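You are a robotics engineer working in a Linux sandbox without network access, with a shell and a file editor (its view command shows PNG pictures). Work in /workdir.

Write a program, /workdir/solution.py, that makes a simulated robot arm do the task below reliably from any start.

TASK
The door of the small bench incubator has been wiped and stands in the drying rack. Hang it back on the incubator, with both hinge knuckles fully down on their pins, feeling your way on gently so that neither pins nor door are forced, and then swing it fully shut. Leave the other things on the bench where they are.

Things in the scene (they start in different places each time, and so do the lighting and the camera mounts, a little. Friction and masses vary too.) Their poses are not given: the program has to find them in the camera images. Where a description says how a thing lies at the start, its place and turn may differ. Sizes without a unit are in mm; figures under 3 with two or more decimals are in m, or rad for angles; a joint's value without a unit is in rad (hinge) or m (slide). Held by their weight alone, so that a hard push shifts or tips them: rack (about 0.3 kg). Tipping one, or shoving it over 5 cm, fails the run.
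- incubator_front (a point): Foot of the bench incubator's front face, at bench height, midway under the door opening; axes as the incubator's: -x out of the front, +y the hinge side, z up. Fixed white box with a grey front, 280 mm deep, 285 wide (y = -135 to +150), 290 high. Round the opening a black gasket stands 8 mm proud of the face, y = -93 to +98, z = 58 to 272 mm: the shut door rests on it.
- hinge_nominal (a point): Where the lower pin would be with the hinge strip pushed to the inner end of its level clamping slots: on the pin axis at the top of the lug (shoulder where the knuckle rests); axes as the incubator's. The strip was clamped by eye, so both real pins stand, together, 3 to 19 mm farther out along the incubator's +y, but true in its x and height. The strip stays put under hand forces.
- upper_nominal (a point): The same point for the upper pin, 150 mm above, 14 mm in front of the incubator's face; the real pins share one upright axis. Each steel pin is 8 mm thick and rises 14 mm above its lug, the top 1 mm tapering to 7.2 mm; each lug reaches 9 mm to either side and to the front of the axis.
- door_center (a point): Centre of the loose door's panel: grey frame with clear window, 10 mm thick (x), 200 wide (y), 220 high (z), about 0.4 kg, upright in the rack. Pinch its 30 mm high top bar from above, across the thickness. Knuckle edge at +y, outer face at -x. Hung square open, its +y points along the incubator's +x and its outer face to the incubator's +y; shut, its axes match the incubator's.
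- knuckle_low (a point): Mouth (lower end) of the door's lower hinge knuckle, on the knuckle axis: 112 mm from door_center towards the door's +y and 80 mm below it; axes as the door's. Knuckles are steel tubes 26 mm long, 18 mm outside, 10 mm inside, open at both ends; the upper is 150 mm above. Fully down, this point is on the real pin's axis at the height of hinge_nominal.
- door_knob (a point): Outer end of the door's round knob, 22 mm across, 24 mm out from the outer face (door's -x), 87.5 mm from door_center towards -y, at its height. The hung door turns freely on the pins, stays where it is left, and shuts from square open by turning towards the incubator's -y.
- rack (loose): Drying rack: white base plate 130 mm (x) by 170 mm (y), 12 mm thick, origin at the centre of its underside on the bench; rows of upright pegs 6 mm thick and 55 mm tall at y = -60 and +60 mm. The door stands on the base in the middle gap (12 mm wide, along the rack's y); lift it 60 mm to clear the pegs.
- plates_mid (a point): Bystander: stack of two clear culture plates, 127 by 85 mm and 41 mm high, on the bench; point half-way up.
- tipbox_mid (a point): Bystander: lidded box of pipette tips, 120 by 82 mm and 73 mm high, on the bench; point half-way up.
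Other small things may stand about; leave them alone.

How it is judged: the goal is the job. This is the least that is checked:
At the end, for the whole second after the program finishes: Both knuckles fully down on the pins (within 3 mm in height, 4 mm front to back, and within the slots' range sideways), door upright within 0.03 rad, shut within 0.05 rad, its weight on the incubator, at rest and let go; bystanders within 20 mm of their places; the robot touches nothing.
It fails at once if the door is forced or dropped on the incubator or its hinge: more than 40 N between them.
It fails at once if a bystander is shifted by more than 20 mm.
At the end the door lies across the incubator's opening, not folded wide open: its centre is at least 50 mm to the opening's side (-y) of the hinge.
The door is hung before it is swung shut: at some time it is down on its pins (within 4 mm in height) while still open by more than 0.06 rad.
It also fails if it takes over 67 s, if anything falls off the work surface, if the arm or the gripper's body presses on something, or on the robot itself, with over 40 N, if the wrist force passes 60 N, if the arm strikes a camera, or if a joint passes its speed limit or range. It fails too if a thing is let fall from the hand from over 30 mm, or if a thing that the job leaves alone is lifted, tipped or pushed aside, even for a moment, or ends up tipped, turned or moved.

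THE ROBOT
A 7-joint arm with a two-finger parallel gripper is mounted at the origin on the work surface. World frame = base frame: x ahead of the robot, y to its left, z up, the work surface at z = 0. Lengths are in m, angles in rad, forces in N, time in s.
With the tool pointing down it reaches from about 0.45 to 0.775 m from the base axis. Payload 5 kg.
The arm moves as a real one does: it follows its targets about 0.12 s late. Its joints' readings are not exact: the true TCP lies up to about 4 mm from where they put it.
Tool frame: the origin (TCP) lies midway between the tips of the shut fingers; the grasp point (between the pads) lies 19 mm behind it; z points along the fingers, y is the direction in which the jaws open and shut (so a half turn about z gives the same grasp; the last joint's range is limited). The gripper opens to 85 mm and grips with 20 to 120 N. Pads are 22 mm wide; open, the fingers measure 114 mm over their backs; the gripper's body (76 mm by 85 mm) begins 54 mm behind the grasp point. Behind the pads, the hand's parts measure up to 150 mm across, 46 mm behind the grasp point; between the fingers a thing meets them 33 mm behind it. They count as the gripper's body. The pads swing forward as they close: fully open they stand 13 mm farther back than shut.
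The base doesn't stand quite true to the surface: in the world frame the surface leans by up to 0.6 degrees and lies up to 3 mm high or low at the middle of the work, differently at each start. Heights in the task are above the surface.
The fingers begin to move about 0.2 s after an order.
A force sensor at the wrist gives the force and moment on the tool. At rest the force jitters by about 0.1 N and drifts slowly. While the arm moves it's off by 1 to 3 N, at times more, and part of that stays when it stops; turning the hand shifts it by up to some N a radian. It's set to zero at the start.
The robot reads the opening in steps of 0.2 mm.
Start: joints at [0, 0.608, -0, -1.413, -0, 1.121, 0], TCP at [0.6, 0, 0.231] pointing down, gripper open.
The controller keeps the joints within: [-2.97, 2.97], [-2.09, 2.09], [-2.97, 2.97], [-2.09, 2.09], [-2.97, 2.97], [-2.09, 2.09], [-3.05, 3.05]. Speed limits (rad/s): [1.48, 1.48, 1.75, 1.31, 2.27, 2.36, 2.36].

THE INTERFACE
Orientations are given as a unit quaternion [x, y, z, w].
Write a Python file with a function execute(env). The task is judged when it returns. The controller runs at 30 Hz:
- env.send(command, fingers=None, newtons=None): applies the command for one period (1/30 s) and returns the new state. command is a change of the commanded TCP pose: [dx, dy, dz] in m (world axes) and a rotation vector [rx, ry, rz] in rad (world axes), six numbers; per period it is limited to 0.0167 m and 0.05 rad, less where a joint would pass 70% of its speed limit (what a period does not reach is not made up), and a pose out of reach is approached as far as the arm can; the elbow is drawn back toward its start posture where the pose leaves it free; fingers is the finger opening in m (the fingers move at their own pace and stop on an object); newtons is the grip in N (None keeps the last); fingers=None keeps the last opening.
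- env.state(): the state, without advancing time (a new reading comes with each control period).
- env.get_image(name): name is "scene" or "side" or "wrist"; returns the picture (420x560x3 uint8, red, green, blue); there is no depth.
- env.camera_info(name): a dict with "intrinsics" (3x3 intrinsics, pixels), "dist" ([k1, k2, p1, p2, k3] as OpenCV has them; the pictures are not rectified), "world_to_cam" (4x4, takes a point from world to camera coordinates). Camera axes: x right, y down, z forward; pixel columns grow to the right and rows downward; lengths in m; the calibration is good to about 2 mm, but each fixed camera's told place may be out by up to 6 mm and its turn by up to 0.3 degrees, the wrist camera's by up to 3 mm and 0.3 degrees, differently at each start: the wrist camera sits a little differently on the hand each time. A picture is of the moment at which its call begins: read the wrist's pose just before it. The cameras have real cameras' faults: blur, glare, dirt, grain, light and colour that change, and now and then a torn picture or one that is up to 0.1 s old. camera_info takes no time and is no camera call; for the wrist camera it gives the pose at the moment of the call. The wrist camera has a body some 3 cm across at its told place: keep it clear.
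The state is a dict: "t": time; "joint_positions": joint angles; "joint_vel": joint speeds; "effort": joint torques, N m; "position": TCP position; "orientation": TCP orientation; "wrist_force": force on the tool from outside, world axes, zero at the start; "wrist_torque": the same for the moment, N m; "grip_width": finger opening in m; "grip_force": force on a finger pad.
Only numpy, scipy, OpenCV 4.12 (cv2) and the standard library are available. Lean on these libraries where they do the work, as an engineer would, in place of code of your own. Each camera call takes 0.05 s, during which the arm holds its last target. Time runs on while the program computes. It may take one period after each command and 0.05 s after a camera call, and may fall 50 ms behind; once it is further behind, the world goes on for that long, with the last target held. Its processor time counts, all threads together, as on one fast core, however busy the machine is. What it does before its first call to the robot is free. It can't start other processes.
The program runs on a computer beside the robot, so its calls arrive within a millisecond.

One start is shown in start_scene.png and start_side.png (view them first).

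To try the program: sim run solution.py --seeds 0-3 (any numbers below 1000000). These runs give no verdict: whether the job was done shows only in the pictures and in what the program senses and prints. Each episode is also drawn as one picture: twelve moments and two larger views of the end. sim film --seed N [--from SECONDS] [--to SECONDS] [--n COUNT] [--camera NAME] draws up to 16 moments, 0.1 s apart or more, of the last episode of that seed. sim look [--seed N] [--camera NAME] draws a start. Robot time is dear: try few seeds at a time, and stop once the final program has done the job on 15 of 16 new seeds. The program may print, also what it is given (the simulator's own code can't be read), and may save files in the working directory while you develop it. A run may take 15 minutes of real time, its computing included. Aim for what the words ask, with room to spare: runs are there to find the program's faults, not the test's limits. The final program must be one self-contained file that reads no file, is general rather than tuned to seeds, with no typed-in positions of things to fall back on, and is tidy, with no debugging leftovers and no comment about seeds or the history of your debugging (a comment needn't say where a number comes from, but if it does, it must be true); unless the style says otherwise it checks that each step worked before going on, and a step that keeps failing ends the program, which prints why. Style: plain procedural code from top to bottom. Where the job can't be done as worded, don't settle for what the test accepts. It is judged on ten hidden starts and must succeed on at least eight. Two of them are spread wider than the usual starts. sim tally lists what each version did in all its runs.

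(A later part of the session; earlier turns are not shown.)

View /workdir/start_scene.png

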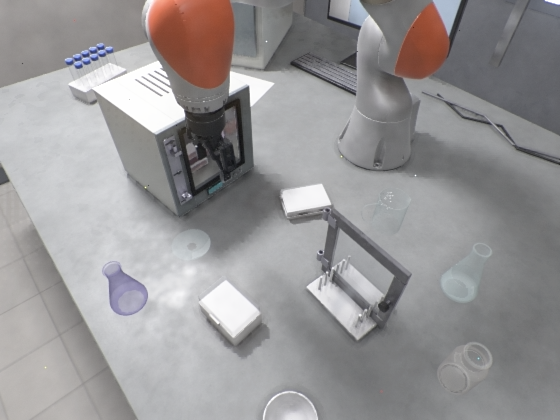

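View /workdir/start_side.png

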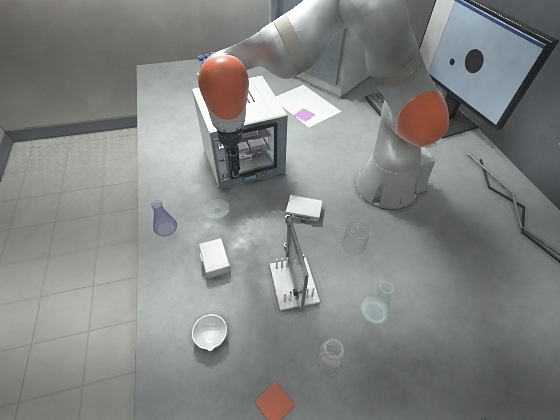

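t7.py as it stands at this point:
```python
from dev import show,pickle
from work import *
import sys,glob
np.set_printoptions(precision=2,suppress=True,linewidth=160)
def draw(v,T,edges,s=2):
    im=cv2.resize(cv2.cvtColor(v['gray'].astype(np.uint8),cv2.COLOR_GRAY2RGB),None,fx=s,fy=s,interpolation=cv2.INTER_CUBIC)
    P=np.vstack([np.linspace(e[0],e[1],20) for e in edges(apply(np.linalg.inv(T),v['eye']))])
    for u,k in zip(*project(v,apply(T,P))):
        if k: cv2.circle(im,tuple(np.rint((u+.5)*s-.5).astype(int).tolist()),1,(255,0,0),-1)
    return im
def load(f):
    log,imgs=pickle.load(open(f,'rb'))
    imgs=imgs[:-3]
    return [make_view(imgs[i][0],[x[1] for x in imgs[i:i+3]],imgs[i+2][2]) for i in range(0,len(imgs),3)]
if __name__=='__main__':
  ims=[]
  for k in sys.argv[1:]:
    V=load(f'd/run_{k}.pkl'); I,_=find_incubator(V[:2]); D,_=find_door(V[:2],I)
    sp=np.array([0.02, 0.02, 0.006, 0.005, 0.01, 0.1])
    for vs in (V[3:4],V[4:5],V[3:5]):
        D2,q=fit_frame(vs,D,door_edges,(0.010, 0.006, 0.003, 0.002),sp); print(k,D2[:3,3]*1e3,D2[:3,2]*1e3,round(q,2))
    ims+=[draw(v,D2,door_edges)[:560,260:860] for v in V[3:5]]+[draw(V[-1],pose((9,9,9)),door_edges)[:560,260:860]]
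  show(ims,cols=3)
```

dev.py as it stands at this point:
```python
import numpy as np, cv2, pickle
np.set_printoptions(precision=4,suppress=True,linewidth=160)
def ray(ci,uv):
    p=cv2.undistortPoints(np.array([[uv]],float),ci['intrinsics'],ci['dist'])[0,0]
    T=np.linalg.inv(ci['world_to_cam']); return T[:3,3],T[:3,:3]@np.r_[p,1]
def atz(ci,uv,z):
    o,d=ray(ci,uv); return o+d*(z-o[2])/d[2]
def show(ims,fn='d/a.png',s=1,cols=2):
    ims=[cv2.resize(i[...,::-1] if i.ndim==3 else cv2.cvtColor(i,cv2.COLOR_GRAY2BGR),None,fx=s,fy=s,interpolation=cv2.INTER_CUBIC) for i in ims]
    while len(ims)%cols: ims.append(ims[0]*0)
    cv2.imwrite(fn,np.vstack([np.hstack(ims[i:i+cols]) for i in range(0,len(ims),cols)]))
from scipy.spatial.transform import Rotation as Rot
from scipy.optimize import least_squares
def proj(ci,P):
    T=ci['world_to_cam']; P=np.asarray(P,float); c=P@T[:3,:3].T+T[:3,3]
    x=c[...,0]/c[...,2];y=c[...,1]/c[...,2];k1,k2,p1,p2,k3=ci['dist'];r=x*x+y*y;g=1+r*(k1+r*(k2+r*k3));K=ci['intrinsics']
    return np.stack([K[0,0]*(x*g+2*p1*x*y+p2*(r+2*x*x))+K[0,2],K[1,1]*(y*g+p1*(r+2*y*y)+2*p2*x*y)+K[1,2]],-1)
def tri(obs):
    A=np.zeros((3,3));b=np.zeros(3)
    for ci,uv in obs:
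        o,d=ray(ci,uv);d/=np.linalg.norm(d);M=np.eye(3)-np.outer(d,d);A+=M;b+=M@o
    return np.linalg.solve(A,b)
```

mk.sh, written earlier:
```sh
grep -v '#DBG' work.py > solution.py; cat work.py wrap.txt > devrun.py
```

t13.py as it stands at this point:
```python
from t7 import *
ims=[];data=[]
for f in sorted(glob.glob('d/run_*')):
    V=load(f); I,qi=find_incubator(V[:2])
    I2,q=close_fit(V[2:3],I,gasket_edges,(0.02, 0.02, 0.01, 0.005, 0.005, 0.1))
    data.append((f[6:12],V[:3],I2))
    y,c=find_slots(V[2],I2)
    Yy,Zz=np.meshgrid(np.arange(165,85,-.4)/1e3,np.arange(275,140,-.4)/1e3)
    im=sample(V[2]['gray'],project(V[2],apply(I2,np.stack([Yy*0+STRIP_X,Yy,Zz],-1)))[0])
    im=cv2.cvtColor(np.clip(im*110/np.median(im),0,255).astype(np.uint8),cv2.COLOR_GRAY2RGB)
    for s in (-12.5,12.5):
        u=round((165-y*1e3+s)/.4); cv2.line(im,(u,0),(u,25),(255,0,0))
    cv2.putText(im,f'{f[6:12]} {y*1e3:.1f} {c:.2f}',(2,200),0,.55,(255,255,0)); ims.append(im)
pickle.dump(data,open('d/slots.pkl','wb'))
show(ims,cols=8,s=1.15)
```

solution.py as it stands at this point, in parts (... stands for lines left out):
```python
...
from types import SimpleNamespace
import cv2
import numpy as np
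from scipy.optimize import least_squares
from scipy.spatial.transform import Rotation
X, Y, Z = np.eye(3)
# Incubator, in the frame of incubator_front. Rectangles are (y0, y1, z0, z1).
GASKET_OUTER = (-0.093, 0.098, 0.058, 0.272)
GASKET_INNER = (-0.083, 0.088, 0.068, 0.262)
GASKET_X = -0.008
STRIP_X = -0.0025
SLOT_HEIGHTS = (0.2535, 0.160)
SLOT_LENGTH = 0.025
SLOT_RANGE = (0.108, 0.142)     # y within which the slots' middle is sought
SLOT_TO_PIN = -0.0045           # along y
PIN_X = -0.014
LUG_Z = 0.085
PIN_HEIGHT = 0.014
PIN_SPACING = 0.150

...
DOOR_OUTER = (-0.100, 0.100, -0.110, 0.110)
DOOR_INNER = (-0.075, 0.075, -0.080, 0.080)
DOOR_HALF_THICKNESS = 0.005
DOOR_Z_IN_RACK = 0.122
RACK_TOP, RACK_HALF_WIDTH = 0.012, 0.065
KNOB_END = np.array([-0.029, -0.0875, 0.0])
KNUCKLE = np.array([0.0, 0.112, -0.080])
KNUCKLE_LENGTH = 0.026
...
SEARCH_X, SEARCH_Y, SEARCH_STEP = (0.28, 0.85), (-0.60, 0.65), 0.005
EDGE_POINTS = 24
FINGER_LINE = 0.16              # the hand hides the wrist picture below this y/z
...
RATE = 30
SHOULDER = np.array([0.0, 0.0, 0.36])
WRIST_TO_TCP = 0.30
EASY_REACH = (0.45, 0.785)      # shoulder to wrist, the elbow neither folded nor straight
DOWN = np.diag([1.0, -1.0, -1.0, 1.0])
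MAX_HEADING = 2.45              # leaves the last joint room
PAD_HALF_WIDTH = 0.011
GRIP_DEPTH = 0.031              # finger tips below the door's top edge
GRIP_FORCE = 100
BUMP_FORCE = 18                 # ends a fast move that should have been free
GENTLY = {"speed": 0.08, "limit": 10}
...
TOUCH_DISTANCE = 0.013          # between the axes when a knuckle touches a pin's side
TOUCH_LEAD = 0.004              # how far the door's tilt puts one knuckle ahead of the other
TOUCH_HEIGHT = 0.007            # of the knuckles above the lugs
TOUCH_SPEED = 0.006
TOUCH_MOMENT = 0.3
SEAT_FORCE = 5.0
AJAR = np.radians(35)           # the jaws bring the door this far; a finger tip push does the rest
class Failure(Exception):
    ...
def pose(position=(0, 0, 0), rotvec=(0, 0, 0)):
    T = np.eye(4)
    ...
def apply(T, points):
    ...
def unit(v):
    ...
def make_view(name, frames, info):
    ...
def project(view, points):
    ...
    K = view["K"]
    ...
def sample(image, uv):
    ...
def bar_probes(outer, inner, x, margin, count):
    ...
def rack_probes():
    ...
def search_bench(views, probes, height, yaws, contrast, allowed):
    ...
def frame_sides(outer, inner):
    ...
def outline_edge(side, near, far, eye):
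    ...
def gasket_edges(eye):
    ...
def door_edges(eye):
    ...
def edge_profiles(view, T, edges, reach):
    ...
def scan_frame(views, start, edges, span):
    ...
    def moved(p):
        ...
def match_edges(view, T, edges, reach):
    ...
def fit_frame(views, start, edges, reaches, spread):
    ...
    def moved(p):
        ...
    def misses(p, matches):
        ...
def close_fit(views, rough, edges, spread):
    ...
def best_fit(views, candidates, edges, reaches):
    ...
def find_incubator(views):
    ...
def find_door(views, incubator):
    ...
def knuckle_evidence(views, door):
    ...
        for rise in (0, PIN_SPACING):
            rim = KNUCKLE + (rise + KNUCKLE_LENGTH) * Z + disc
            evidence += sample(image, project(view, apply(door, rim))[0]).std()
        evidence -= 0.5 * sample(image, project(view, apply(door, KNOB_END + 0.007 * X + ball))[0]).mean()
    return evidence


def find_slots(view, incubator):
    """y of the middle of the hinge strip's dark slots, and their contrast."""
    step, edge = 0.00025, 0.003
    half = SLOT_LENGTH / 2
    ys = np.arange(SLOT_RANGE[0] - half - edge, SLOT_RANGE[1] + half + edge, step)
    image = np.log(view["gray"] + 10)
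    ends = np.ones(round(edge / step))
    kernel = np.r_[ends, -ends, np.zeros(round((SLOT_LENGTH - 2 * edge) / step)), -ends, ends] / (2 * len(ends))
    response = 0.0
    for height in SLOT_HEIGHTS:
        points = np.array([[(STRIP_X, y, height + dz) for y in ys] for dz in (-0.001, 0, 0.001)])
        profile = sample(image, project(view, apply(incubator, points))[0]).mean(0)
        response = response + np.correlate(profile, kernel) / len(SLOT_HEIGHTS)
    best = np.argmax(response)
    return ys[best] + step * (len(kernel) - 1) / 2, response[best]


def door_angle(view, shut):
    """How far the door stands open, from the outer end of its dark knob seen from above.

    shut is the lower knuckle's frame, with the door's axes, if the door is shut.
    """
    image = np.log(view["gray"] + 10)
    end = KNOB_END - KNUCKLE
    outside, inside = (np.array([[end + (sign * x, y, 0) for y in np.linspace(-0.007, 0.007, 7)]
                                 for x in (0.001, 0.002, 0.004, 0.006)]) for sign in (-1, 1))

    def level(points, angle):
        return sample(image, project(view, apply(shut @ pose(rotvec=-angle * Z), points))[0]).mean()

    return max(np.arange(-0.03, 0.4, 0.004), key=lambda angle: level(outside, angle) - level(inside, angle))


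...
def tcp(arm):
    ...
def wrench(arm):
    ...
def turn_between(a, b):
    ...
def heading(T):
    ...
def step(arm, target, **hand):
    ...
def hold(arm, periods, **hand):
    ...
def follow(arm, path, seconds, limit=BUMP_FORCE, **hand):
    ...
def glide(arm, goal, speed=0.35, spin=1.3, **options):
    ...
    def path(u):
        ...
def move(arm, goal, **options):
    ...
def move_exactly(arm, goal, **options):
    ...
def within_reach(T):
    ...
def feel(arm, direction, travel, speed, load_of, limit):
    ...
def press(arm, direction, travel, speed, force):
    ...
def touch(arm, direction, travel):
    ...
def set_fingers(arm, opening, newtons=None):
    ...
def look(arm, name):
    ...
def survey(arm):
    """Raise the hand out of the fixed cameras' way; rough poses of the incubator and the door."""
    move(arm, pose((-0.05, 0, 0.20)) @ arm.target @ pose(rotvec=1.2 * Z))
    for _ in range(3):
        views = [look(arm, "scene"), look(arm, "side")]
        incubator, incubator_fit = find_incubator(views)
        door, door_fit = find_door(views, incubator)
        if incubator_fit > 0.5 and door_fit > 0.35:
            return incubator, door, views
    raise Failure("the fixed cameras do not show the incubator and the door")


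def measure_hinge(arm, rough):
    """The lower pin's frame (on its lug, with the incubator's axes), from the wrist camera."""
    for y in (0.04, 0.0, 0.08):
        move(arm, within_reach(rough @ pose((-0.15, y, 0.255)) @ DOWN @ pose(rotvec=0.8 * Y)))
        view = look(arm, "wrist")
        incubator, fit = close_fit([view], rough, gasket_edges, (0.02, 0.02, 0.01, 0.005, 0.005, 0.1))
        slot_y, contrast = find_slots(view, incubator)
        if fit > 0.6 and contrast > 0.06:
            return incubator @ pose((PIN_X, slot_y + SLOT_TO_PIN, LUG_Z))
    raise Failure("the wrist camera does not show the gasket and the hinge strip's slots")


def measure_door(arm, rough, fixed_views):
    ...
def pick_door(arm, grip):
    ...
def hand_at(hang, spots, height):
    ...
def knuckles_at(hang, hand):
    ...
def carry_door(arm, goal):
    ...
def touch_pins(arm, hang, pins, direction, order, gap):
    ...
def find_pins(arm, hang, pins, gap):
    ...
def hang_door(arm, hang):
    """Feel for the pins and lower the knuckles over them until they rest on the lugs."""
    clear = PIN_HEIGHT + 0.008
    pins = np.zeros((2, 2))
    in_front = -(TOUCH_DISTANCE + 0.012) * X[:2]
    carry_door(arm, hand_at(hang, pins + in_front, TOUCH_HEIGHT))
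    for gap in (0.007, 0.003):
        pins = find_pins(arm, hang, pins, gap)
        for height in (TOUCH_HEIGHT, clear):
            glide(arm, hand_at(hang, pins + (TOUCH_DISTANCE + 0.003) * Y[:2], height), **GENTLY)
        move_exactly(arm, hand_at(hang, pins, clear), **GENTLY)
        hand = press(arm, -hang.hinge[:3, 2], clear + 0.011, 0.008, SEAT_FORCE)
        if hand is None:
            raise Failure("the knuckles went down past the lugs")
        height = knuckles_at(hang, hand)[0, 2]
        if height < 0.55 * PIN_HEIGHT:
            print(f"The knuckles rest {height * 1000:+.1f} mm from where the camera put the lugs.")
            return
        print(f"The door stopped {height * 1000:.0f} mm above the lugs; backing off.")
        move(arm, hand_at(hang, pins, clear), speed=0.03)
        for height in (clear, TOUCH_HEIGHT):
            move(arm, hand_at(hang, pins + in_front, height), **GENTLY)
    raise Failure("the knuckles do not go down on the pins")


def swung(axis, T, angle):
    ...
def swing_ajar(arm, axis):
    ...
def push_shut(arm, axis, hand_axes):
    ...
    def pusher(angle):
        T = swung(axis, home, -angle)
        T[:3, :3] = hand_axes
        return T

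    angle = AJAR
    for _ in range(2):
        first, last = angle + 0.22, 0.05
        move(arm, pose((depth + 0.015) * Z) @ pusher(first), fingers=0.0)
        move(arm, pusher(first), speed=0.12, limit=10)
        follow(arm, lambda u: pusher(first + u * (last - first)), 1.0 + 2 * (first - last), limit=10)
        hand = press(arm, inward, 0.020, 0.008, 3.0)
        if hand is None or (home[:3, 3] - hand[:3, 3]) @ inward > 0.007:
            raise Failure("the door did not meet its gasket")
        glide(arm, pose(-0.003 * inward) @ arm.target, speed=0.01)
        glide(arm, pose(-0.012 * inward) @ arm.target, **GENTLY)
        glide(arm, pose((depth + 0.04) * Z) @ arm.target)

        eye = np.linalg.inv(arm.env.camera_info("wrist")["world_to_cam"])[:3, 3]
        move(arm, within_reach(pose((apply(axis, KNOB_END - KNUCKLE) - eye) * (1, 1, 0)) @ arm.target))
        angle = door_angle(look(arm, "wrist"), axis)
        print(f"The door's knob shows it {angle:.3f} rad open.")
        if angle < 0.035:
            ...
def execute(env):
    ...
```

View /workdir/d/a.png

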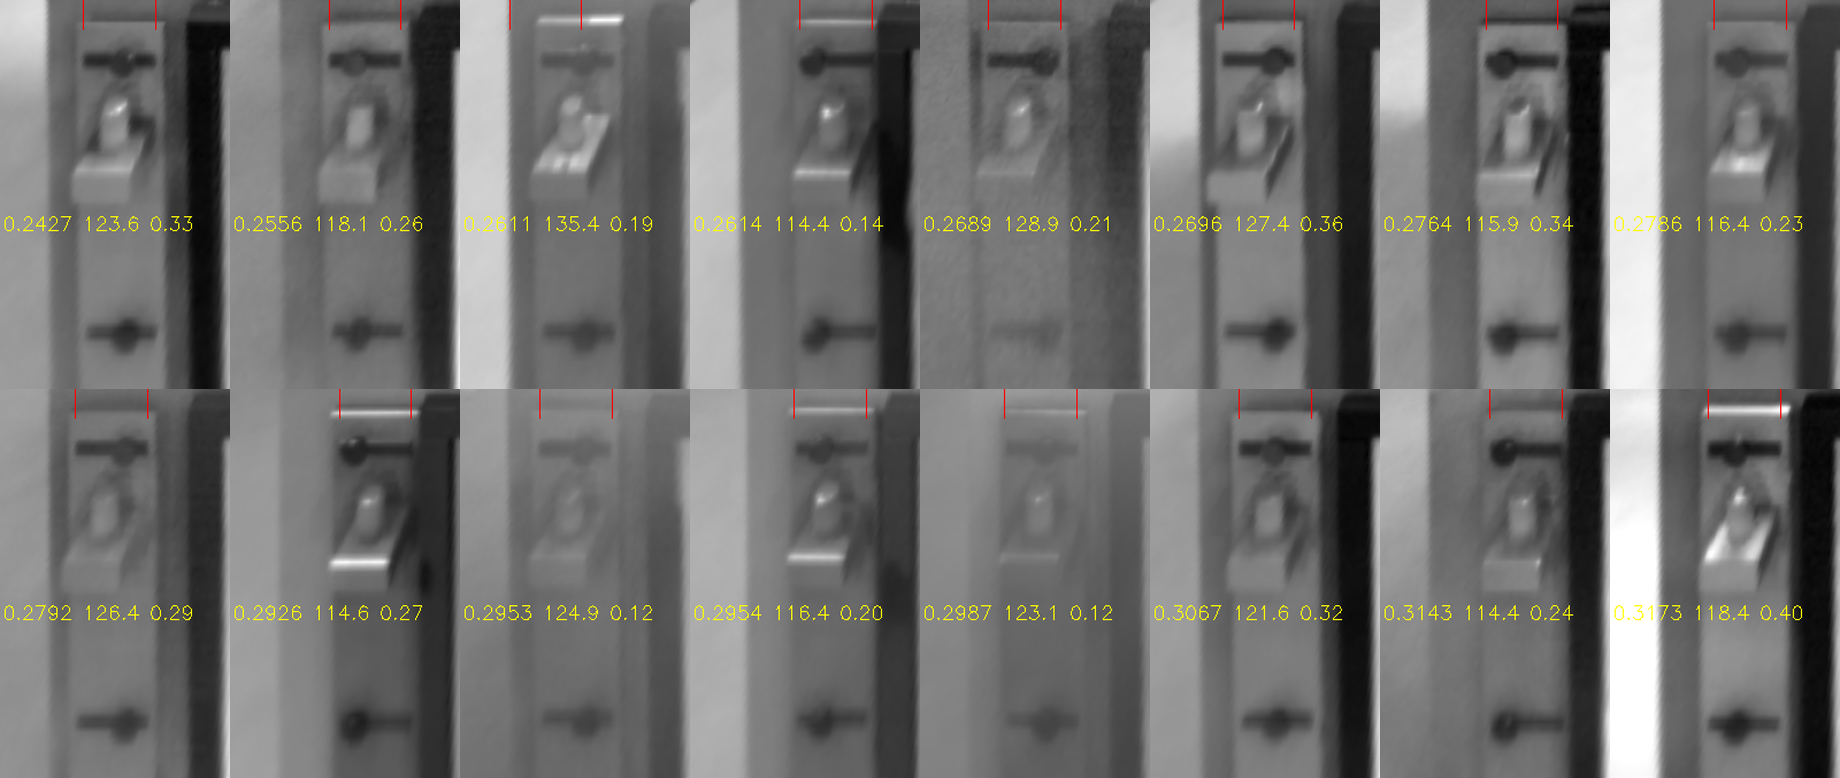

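```bash
cd /workdir; python3 - <<'E'
s=open('work.py').read()
a=s.index("def find_slots(");b=s.index("def door_angle(")
s=s[:a]+'''def find_slots(view, incubator):
    """y of the middle of the hinge strip's dark slots, and their contrast.

    Each slot is compared with the plain strip just above it, so that upright edges cancel.
    """
    step, flank = 0.00025, 0.003
    margin = SLOT_LENGTH / 2 + flank
    ys = np.arange(SLOT_RANGE[0] - margin, SLOT_RANGE[1] + margin, step)
    image = np.log(view["gray"] + 10)

    def row(height):
        points = np.array([[(STRIP_X, y, height + dz) for y in ys] for dz in (-0.001, 0, 0.001)])
        return sample(image, project(view, apply(incubator, points))[0]).mean(0)

    darkness = np.mean([row(height + 0.007) - row(height) for height in SLOT_HEIGHTS], axis=0)
    inside, outside = np.ones(round(SLOT_LENGTH / step)), np.ones(round(flank / step))
    ends = np.r_[outside, np.zeros(len(inside) - 2 * len(outside)), outside]
    kernel = np.r_[-outside / outside.sum(), ends / ends.sum() + inside / inside.sum(), -outside / outside.sum()] / 2
    response = np.correlate(darkness, kernel)
    best = np.argmax(response)
    return ys[best] + step * (len(kernel) - 1) / 2, response[best]


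'''+s[b:]
s=s.replace("SLOT_RANGE = (0.108, 0.142)","SLOT_RANGE = (0.110, 0.134)")
s=s.replace("incubator_fit > 0.5 and door_fit > 0.35","incubator_fit > 0.35 and door_fit > 0.3")
s=s.replace("for gap in (0.007, 0.003):","for gap in (0.009, 0.003):").replace("-(TOUCH_DISTANCE + 0.012) * X[:2]","-(TOUCH_DISTANCE + 0.013) * X[:2]").replace("if angle < 0.035:","if angle < 0.04:")
open('work.py','w').write(s)
E
cat > t14.py <<'E'
from t7 import *
import work
rng=np.random.default_rng(1)
for k,V,I in pickle.load(open('d/slots.pkl','rb')):
    work.SLOT_RANGE=(0.110,0.134); y,c=find_slots(V[2],I)
    work.SLOT_RANGE=(0.100,0.150)
    P=[find_slots(dict(V[2],gray=(V[2]['gray']+rng.normal(0,3,(420,560))).clip(0,255).astype(np.float32)),I@pose(rng.uniform(-1,1,3)*(.001,0,.0015)))[0]-y for i in range(30)]
    print(k,round(y*1e3,1),round(c,2),'worst perturbed, wide range',round(np.abs(P).max()*1e3,1))
E
python3 t14.py
```

```text
0.2427 123.4 0.44 worst perturbed, wide range 0.8
0.2556 117.9 0.36 worst perturbed, wide range 0.7
0.2611 124.1 0.2 worst perturbed, wide range 0.5
0.2614 113.6 0.33 worst perturbed, wide range 13.2
0.2689 129.1 0.27 worst perturbed, wide range 29.3
0.2696 127.4 0.47 worst perturbed, wide range 0.7
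0.2764 115.9 0.51 worst perturbed, wide range 1.0
0.2786 116.1 0.33 worst perturbed, wide range 0.5
0.2792 126.1 0.35 worst perturbed, wide range 0.8
0.2926 114.1 0.34 worst perturbed, wide range 0.5
0.2953 124.9 0.15 worst perturbed, wide range 0.7
0.2954 115.9 0.25 worst perturbed, wide range 0.8
0.2987 122.6 0.12 worst perturbed, wide range 10.0
0.3067 121.6 0.41 worst perturbed, wide range 0.5
0.3143 113.9 0.43 worst perturbed, wide range 13.7
0.3173 118.4 0.54 worst perturbed, wide range 0.3
```

```bash
cd /workdir; cat > t15.py <<'E'
from t7 import *
def fs(view,inc,flank,wend,rng_,above):
    step=.00025;margin=SLOT_LENGTH/2+flank
    ys=np.arange(rng_[0]-margin,rng_[1]+margin,step); image=np.log(view['gray']+10)
    def row(h):
        return sample(image,project(view,apply(inc,np.array([[(STRIP_X,y,h+dz) for y in ys] for dz in (-.0015,0,.0015)])))[0]).mean(0)
    d=np.mean([np.mean([row(h+a) for a in above],0)-row(h) for h in SLOT_HEIGHTS],0)
    ins=np.ones(100);ins[16:-16]=wend;ins/=ins.sum();o=np.ones(round(flank/step));o/=2*o.sum()
    k=np.r_[-o,ins,-o];r=np.correlate(d,k);b=r.argmax();y=ys[b]+step*(len(k)-1)/2
    far=np.abs(np.arange(len(r))-b)*step>.005
    return y,r[b],r[far].max()/r[b]
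D=pickle.load(open('d/slots.pkl','rb'))
for flank,wend,above in ((.003,.2,(.007,)),(.003,1,(.007,)),(.006,1,(.007,)),(.006,.3,(.007,)),(.006,1,(.006,.009)),(.006,.5,(.006,.009))):
    rng=np.random.default_rng(1);W=[];B=[];C=[]
    for k,V,I in D:
        y0=find_slots(V[2],I)[0];y,c,r=fs(V[2],I,flank,wend,(.110,.134),above);B.append(y-y0);C.append((c,r))
        W.append(max(abs(fs(dict(V[2],gray=(V[2]['gray']+rng.normal(0,3,(420,560))).clip(0,255).astype(np.float32)),I@pose(rng.uniform(-1,1,3)*(.001,0,.0015)),flank,wend,(.110,.134),above)[0]-y0) for i in range(20)))
    print(flank,wend,above,np.round(np.array(W)*1e3,1),np.mean(B)*1e3,np.min(C,0)[0],np.max(C,0)[1])
E
python3 t15.py
```

```text
0.003 0.2 (0.007,) [0.5 0.5 0.8 0.5 0.5 0.5 0.5 0.5 0.5 0.5 1.5 0.5 1.5 9.  0.5 0.5] 0.0 0.11092236794923481 0.4140802727062407
0.003 1 (0.007,) [0.5 0.8 0.8 0.5 0.5 0.8 0.5 0.5 0.5 0.5 1.5 0.5 1.5 9.  0.8 0.5] 0.0 0.12534435351689652 0.5831980946542678
0.006 1 (0.007,) [0.8 0.5 0.8 0.5 0.5 0.5 0.8 0.5 0.5 0.5 2.  0.8 0.8 1.3 1.  0.5] 0.015625000000000014 0.13161505579948427 0.5600826564785789
0.006 0.3 (0.007,) [0.8 0.5 0.8 0.5 0.5 0.5 0.8 0.5 0.5 0.5 2.  0.8 0.5 1.3 0.8 0.5] -0.015625000000000014 0.12070704120716068 0.47654603889198105
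0.006 1 (0.006, 0.009) [0.5 0.5 0.8 0.5 0.5 0.5 0.8 0.5 0.5 0.5 1.3 0.8 0.8 1.  1.  0.5] 0.0 0.13243692179520924 0.5556988507069837
0.006 0.5 (0.006, 0.009) [0.5 0.5 0.8 0.5 0.5 0.5 0.8 0.5 0.5 0.5 1.3 0.8 0.8 1.3 0.8 0.5] 0.0 0.12576665977636972 0.5294127468723895
```

```bash
cd /workdir; python3 - <<'E'
s=open('work.py').read()
a=s.index("def find_slots(");b=s.index("def door_angle(")
s=s[:a]+'''def find_slots(view, incubator):
    """y of the middle of the hinge strip's dark slots, or None if they do not stand out.

    Each slot is compared with the plain strip just above it, so that upright edges cancel.
    """
    step, flank = 0.00025, 0.006
    margin = SLOT_LENGTH / 2 + flank
    ys = np.arange(SLOT_RANGE[0] - margin, SLOT_RANGE[1] + margin, step)
    image = np.log(view["gray"] + 10)

    def band(low, high):
        points = np.array([[(STRIP_X, y, z) for y in ys] for z in np.linspace(low, high, 5)])
        return sample(image, project(view, apply(incubator, points))[0]).mean(0)

    darkness = sum(band(z + 0.005, z + 0.010) - band(z - 0.0015, z + 0.0015) for z in SLOT_HEIGHTS)
    inside, outside = round(SLOT_LENGTH / step), round(flank / step)
    kernel = np.repeat([-0.5 / outside, 1 / inside, -0.5 / outside], [outside, inside, outside])
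    contrast = np.correlate(darkness, kernel)
    middles = SLOT_RANGE[0] + step * np.arange(len(contrast))
    middle = middles[np.argmax(contrast)]
    rival = contrast[np.abs(middles - middle) > 0.005].max()
    return middle if contrast.max() > max(0.1, 1.25 * rival) else None


'''+s[b:]
s=s.replace("slot_y, contrast = find_slots","slot_y = find_slots").replace("np.array([fit, slot_y, contrast])","fit, slot_y").replace("fit > 0.6 and contrast > 0.06","fit > 0.6 and slot_y is not None")
open('work.py','w').write(s)
E
python3 -c "
from t7 import *
print([round(find_slots(V[2],I)*1e3,1).item() for k,V,I in pickle.load(open('d/slots.pkl','rb'))])"; sh mk.sh; for s in 102 110; do sim run devrun.py --seeds $s | grep -v rise & done; wait
```

```text
[123.5, 118.0, 124.2, 113.8, 129.2, 127.2, 115.8, 116.2, 126.2, 114.2, 125.2, 116.2, 122.8, 121.5, 114.2, 118.8]
seed 110: ran (45.81 s, 1.36 s of it while the program computed)
  peaks (forces smoothed over 0.04 s; joint_speed as a share of its limit): {'wrist_N': 6.86, 'joint_speed': 0.7}
  printed:
    survey 0.5208333333333334 0.7109375
    incubator 0.9739583333333334 0.11625 [ 0.5367 -0.1572 -0.0008] [-0.0021  0.0043  1.    ] [-0.0022 -0.0108 -0.0039]
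    door 0.55 [0.517  0.2964 0.1212] [-0.004   0.0017  1.    ] [-0.0039 -0.003  -0.0058]
    ends 0.98737097 -2.2130979055114226
    grip 0.008424 [-0.6765 -0.7704  5.852  -0.1605  0.2419  0.0187]
    weight 5.348493658251033
    pins 27.3 [ 0.9089  0.2239  1.4238 -0.0319]
    seat 32.0 -0.28599032909160105
    The knuckles rest -0.3 mm from where the camera put the lugs.
    shut 44.2 -3.860488576746258 -0.009999999999999998
    The door's knob shows it -0.010 rad open.
    The door is hung and shut.
    log 0.2786
seed 110 drawn, picture: /workdir/pics/film_51_110.png
1 run
seed 102: ran (45.82 s, 1.43 s of it while the program computed)
  peaks (forces smoothed over 0.04 s; joint_speed as a share of its limit): {'wrist_N': 7.85, 'joint_speed': 0.7}
  printed:
    survey 0.7578125 0.7630208333333334
    incubator 0.9322916666666666 0.12425 [ 0.5144 -0.155  -0.0062] [ 0.0031 -0.0013  1.    ] [-0.0032 -0.01   -0.0082]
    door 0.53 [0.4165 0.3265 0.117 ] [ 0.0027 -0.0002  1.    ] [-0.0007 -0.0014 -0.0082]
    ends 1.4911594 -1.8346807733229655
    grip 0.008579999999999999 [-1.5393 -0.7836  7.0738 -0.2731  0.527  -0.0506]
    weight 3.8361917060267796
    pins 27.9 [-0.7146  0.0934 -0.8282  0.1729]
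    seat 32.7 -1.5804900697862223
    The knuckles rest -1.6 mm from where the camera put the lugs.
    shut 44.2 1.945143022489892 0.010000000000000002
    The door's knob shows it 0.010 rad open.
    The door is hung and shut.
    log 0.2611
seed 102 drawn, picture: /workdir/pics/film_52_102.png
1 run
```

```bash
cd /workdir; sed -i 's/fit > 0.6 and slot_y/fit > 0.7 and slot_y/' work.py; sh mk.sh; sim run solution.py --seeds 200-215 | tee d/final.txt | grep -v -e drawn -e printed | sed 's/(forces smoothed.*limit)//'
```

```text
seed 200: ran (45.09 s, 1.43 s of it while the program computed)
  peaks : {'wrist_N': 7.07, 'joint_speed': 0.7}
    The knuckles rest +0.0 mm from where the camera put the lugs.
    The door's knob shows it 0.010 rad open.
    The door is hung and shut.
seed 201: ran (43.66 s, 1.69 s of it while the program computed)
  peaks : {'wrist_N': 5.82, 'joint_speed': 0.6}
    The knuckles rest -2.4 mm from where the camera put the lugs.
    The door's knob shows it 0.002 rad open.
    The door is hung and shut.
seed 202: ran (45.22 s, 1.58 s of it while the program computed)
  peaks : {'wrist_N': 7.51, 'joint_speed': 0.7}
    The knuckles rest +0.1 mm from where the camera put the lugs.
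    The door's knob shows it 0.010 rad open.
    The door is hung and shut.
seed 203: ran (45.1 s, 1.7 s of it while the program computed)
  peaks : {'wrist_N': 6.45, 'joint_speed': 0.7}
    The knuckles rest -0.7 mm from where the camera put the lugs.
    The door's knob shows it 0.014 rad open.
    The door is hung and shut.
seed 204: ran (47.33 s, 2.33 s of it while the program computed)
  peaks : {'wrist_N': 8.48, 'joint_speed': 0.7}
    The knuckles rest -1.1 mm from where the camera put the lugs.
    The door's knob shows it 0.006 rad open.
    The door is hung and shut.
seed 205: ran (46.02 s, 1.82 s of it while the program computed)
  peaks : {'wrist_N': 11.15, 'joint_speed': 0.7}
    The knuckles rest -2.6 mm from where the camera put the lugs.
    The door's knob shows it -0.010 rad open.
    The door is hung and shut.
seed 206: ran (46.63 s, 1.57 s of it while the program computed)
  peaks : {'wrist_N': 6.55, 'joint_speed': 0.7}
    The knuckles rest -1.3 mm from where the camera put the lugs.
    The door's knob shows it 0.010 rad open.
    The door is hung and shut.
seed 207: ran (46.0 s, 1.3 s of it while the program computed)
  peaks : {'wrist_N': 9.3, 'joint_speed': 0.7}
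    The knuckles rest -3.5 mm from where the camera put the lugs.
    The door's knob shows it 0.002 rad open.
    The door is hung and shut.
seed 208: ran (46.73 s, 1.62 s of it while the program computed)
  peaks : {'wrist_N': 6.72, 'joint_speed': 0.7}
    The knuckles rest -2.6 mm from where the camera put the lugs.
    The door's knob shows it -0.006 rad open.
    The door is hung and shut.
seed 209: ran (45.18 s, 1.34 s of it while the program computed)
  peaks : {'wrist_N': 7.47, 'joint_speed': 0.7}
    The knuckles rest -0.8 mm from where the camera put the lugs.
    The door's knob shows it -0.002 rad open.
    The door is hung and shut.
seed 210: ran (42.5 s, 1.97 s of it while the program computed)
  peaks : {'wrist_N': 7.91, 'joint_speed': 0.62}
    The knuckles rest -0.6 mm from where the camera put the lugs.
    The door's knob shows it 0.010 rad open.
    The door is hung and shut.
seed 211: ran (44.96 s, 1.32 s of it while the program computed)
  peaks : {'wrist_N': 7.27, 'joint_speed': 0.7}
    The knuckles rest -2.7 mm from where the camera put the lugs.
    The door's knob shows it -0.006 rad open.
    The door is hung and shut.
seed 212: ran (45.58 s, 1.32 s of it while the program computed)
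  peaks : {'wrist_N': 9.9, 'joint_speed': 0.7}
    The knuckles rest +1.1 mm from where the camera put the lugs.
    The door's knob shows it 0.006 rad open.
    The door is hung and shut.
seed 213: ran (46.31 s, 1.48 s of it while the program computed)
  peaks : {'wrist_N': 7.23, 'joint_speed': 0.7}
    The knuckles rest -1.0 mm from where the camera put the lugs.
    The door's knob shows it -0.006 rad open.
    The door is hung and shut.
seed 214: ran (44.79 s, 1.46 s of it while the program computed)
  peaks : {'wrist_N': 6.63, 'joint_speed': 0.7}
    The knuckles rest -2.2 mm from where the camera put the lugs.
    The door's knob shows it 0.002 rad open.
    The door is hung and shut.
seed 215: ran (44.96 s, 1.56 s of it while the program computed)
  peaks : {'wrist_N': 12.24, 'joint_speed': 0.7}
    The knuckles rest -2.0 mm from where the camera put the lugs.
    The door's knob shows it 0.010 rad open.
    The door is hung and shut.
16 run
```

```bash
cd /workdir; python3 -c "
import cv2,numpy as np,re
F=re.findall(r'picture: (\S+)',open('d/final.txt').read())
T=[]
for f in F:
    im=cv2.imread(f); T.append(np.hstack([im[760:1080,770:1020],im[720:1040,120:370]]))
cv2.imwrite('d/a.png',np.vstack([np.hstack(T[i:i+4]) for i in range(0,16,4)]))"; sim tally; grep -n -i -e DBG -e seed -e 'open(' solution.py; awk 'length>120' solution.py; sed -n '/^def find_slots/,/^def follow/p' solution.py | head -50
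```

View /workdir/d/a.png

```text
versions 1-1: 1 runs
version 2, probe.py: 1 runs, on seeds 0; peak wrist force 3 N, highest fall 0 mm, largest shift of a thing to be left alone 0 mm
version 3, probe.py: 12 runs, on seeds 1-12; peak wrist force 1 N, highest fall 0 mm, largest shift of a thing to be left alone 0 mm
version 4, devrun.py: 1 runs, on seeds 0; peak wrist force 5 N, highest fall 0 mm, largest shift of a thing to be left alone 0 mm
version 5, devrun.py: 2 runs, on seeds 0-1; peak wrist force 6 N, highest fall 0 mm, largest shift of a thing to be left alone 0 mm
version 6, devrun.py: 4 runs, on seeds 1-4; peak wrist force 12 N, highest fall 0 mm, largest shift of a thing to be left alone 3 mm
version 7, devrun.py: 8 runs, on seeds 5-12; peak wrist force 11 N, highest fall 0 mm, largest shift of a thing to be left alone 2 mm
version 8, faults.py: 1 runs, on seeds 9; peak wrist force 7 N, highest fall 0 mm, largest shift of a thing to be left alone 0 mm
version 9, faults.py: 1 runs, on seeds 3; peak wrist force 7 N, highest fall 0 mm, largest shift of a thing to be left alone 0 mm
version 10, solution.py: 16 runs, on seeds 100-115; peak wrist force 14 N, highest fall 0 mm, largest shift of a thing to be left alone 1 mm
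version 11, devrun.py: 3 runs, on seeds 102,110,115; peak wrist force 14 N, highest fall 0 mm, largest shift of a thing to be left alone 0 mm
version 12, devrun.py: 2 runs, on seeds 102,110; peak wrist force 8 N, highest fall 0 mm, largest shift of a thing to be left alone 0 mm
version 13, solution.py as it stands: 16 runs, on seeds 200-215; peak wrist force 12 N, highest fall 0 mm, largest shift of a thing to be left alone 3 mm
def find_slots(view, incubator):
    """y of the middle of the hinge strip's dark slots, or None if they do not stand out.

    Each slot is compared with the plain strip just above it, so that upright edges cancel.
    """
    step, flank = 0.00025, 0.006
    margin = SLOT_LENGTH / 2 + flank
    ys = np.arange(SLOT_RANGE[0] - margin, SLOT_RANGE[1] + margin, step)
    image = np.log(view["gray"] + 10)

    def band(low, high):
        points = np.array([[(STRIP_X, y, z) for y in ys] for z in np.linspace(low, high, 5)])
        return sample(image, project(view, apply(incubator, points))[0]).mean(0)

    darkness = sum(band(z + 0.005, z + 0.010) - band(z - 0.0015, z + 0.0015) for z in SLOT_HEIGHTS)
    inside, outside = round(SLOT_LENGTH / step), round(flank / step)
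    kernel = np.repeat([-0.5 / outside, 1 / inside, -0.5 / outside], [outside, inside, outside])
    contrast = np.correlate(darkness, kernel)
    middles = SLOT_RANGE[0] + step * np.arange(len(contrast))
    middle = middles[np.argmax(contrast)]
    rival = contrast[np.abs(middles - middle) > 0.005].max()
    return middle if contrast.max() > max(0.1, 1.25 * rival) else None


def door_angle(view, shut):
    """How far the door stands open, from the outer end of its dark knob seen from above.

    shut is the lower knuckle's frame, with the door's axes, if the door is shut.
    """
    image = np.log(view["gray"] + 10)
    end = KNOB_END - KNUCKLE
    outside, inside = (np.array([[end + (sign * x, y, 0) for y in np.linspace(-0.007, 0.007, 7)]
                                 for x in (0.001, 0.002, 0.004, 0.006)]) for sign in (-1, 1))

    def level(points, angle):
        return sample(image, project(view, apply(shut @ pose(rotvec=-angle * Z), points))[0]).mean()

    return max(np.arange(-0.03, 0.4, 0.004), key=lambda angle: level(outside, angle) - level(inside, angle))


# ------------------------------------------------------------------ motion

def tcp(arm):
    return pose(arm.state["position"], Rotation.from_quat(arm.state["orientation"]).as_rotvec())


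def wrench(arm):
    return np.r_[arm.state["wrist_force"], arm.state["wrist_torque"]]
```

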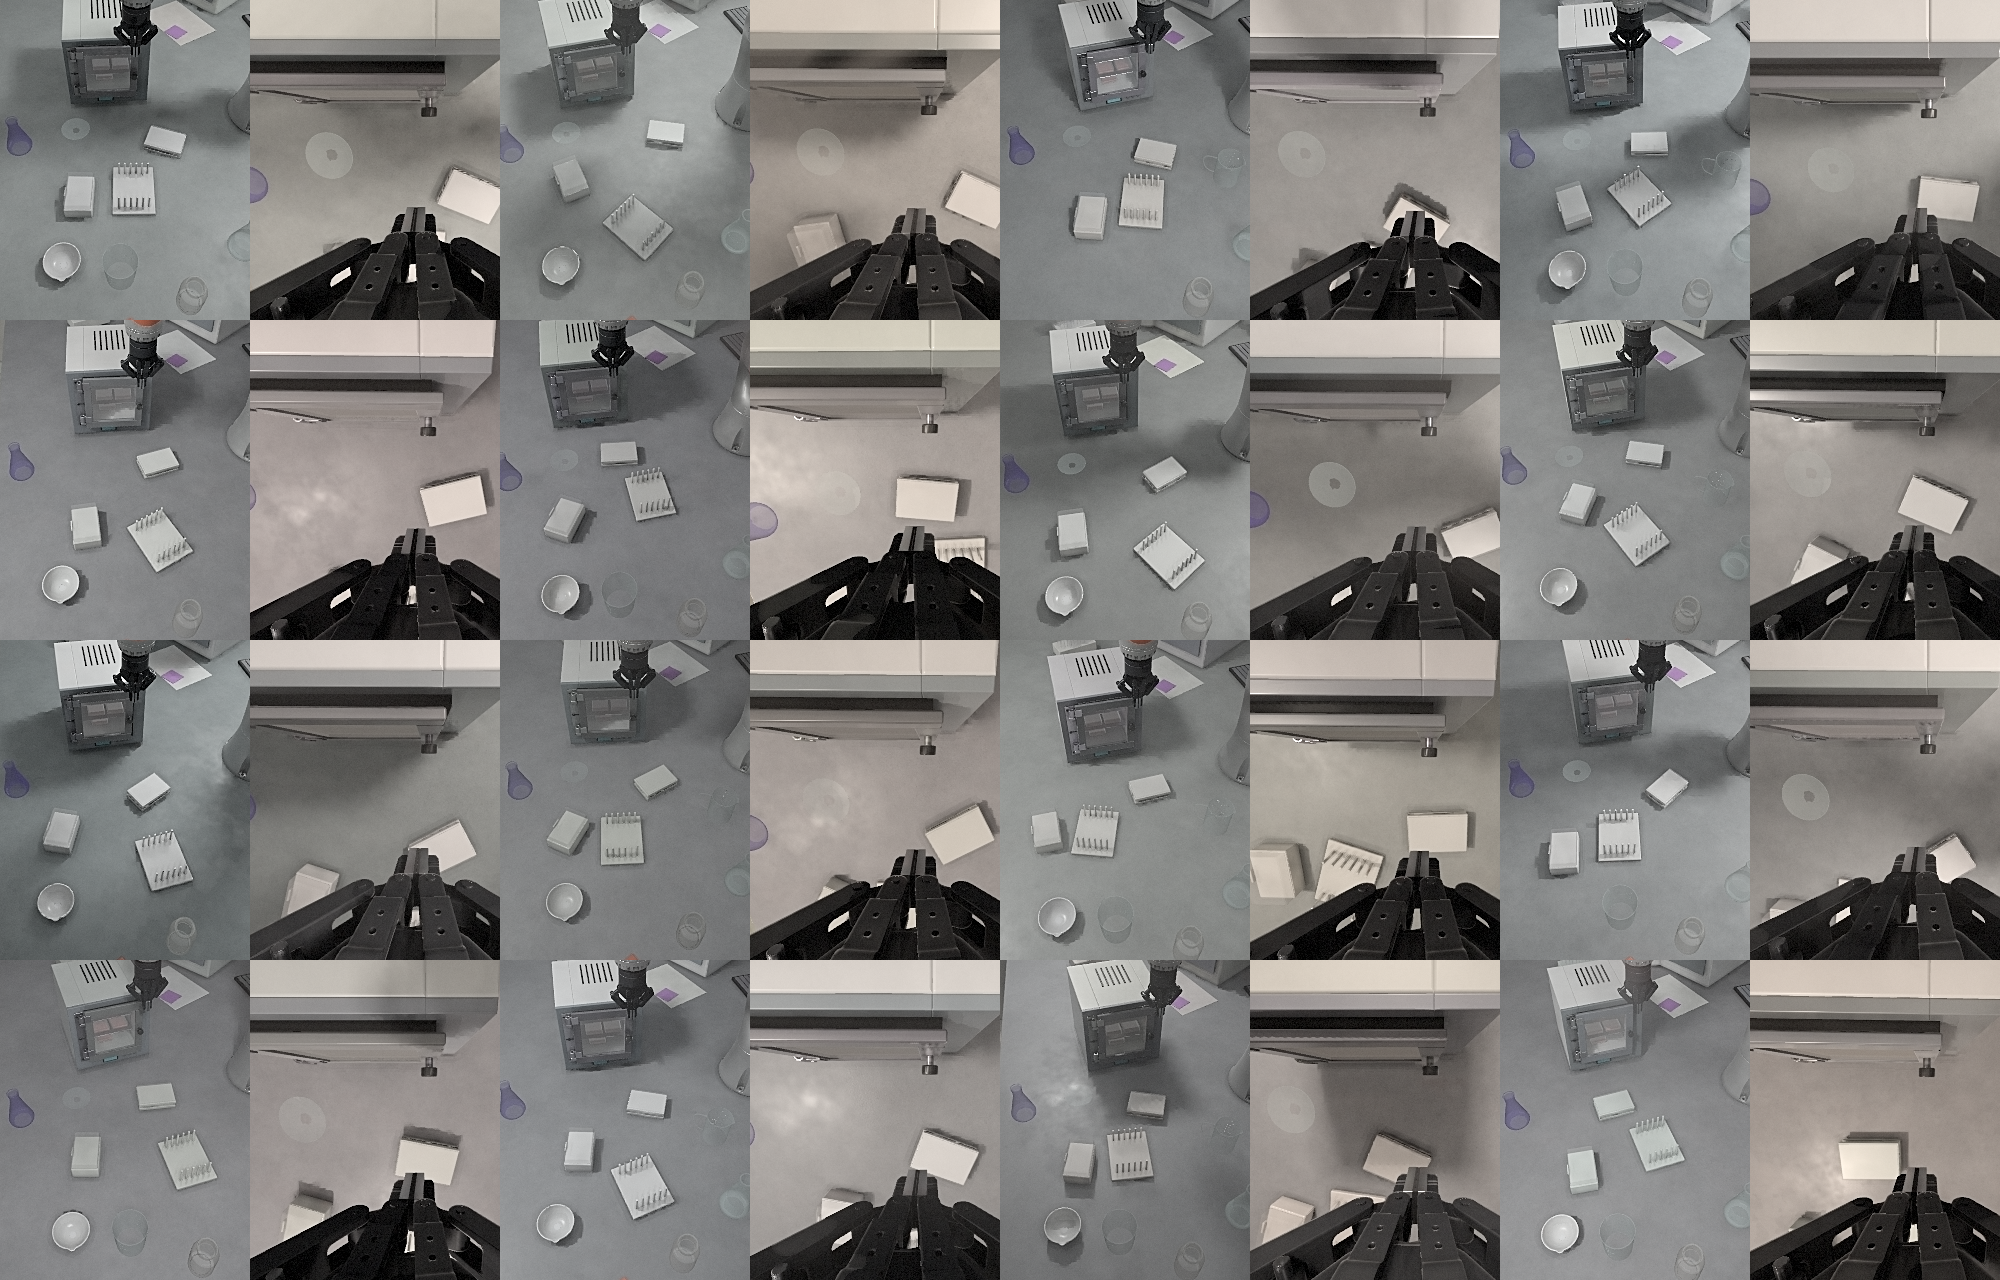

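```bash
cd /workdir; python3 -c "
from dev import *
T=[]
for k in ('0.2556','0.3067'):
    log,imgs=pickle.load(open(f'd/run_{k}.pkl','rb'))
    for n in ('scene','side'):
        S=[cv2.GaussianBlur(cv2.cvtColor(i[1],cv2.COLOR_RGB2GRAY).astype(np.float32),(0,0),.6) for i in imgs if i[0]==n]
        a,b=[np.log(x+10)-cv2.GaussianBlur(np.log(x+10),(0,0),12) for x in (S[1],S[-1])]
        T.append(np.clip(128+350*np.dstack([a,b,b]),0,255).astype(np.uint8)[150:390,140:440])
show(T,s=2.5)"
```

View /workdir/d/a.png

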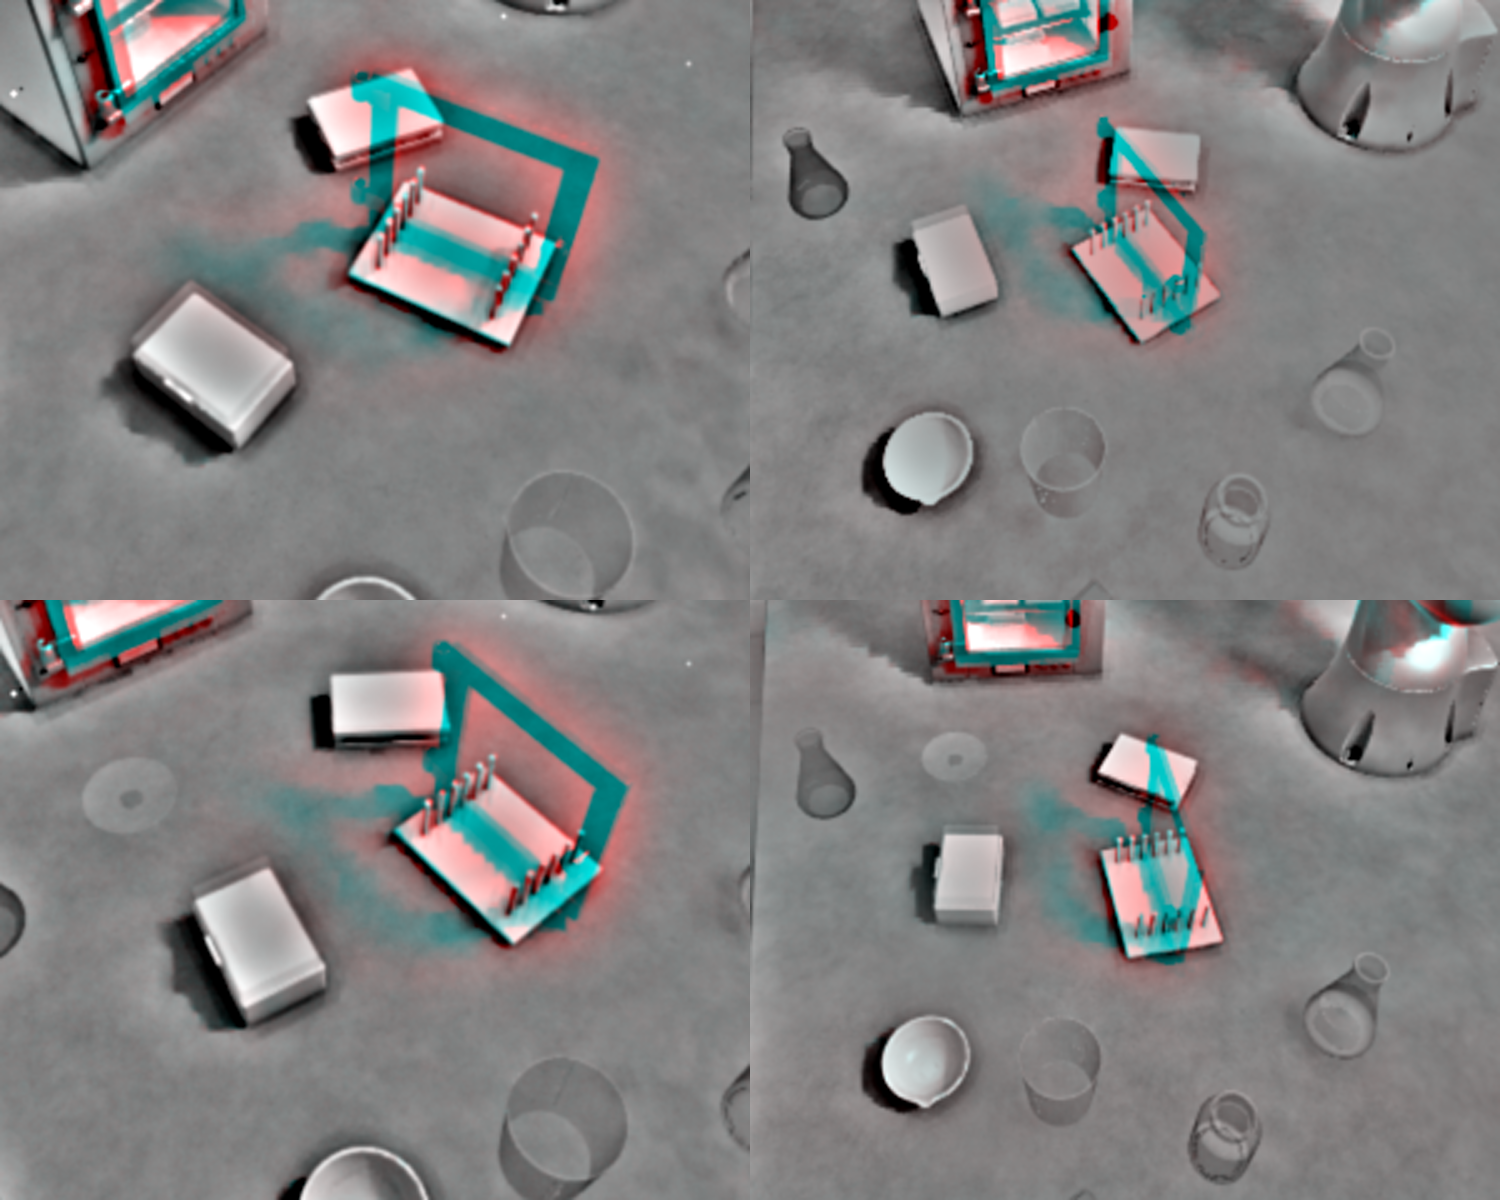

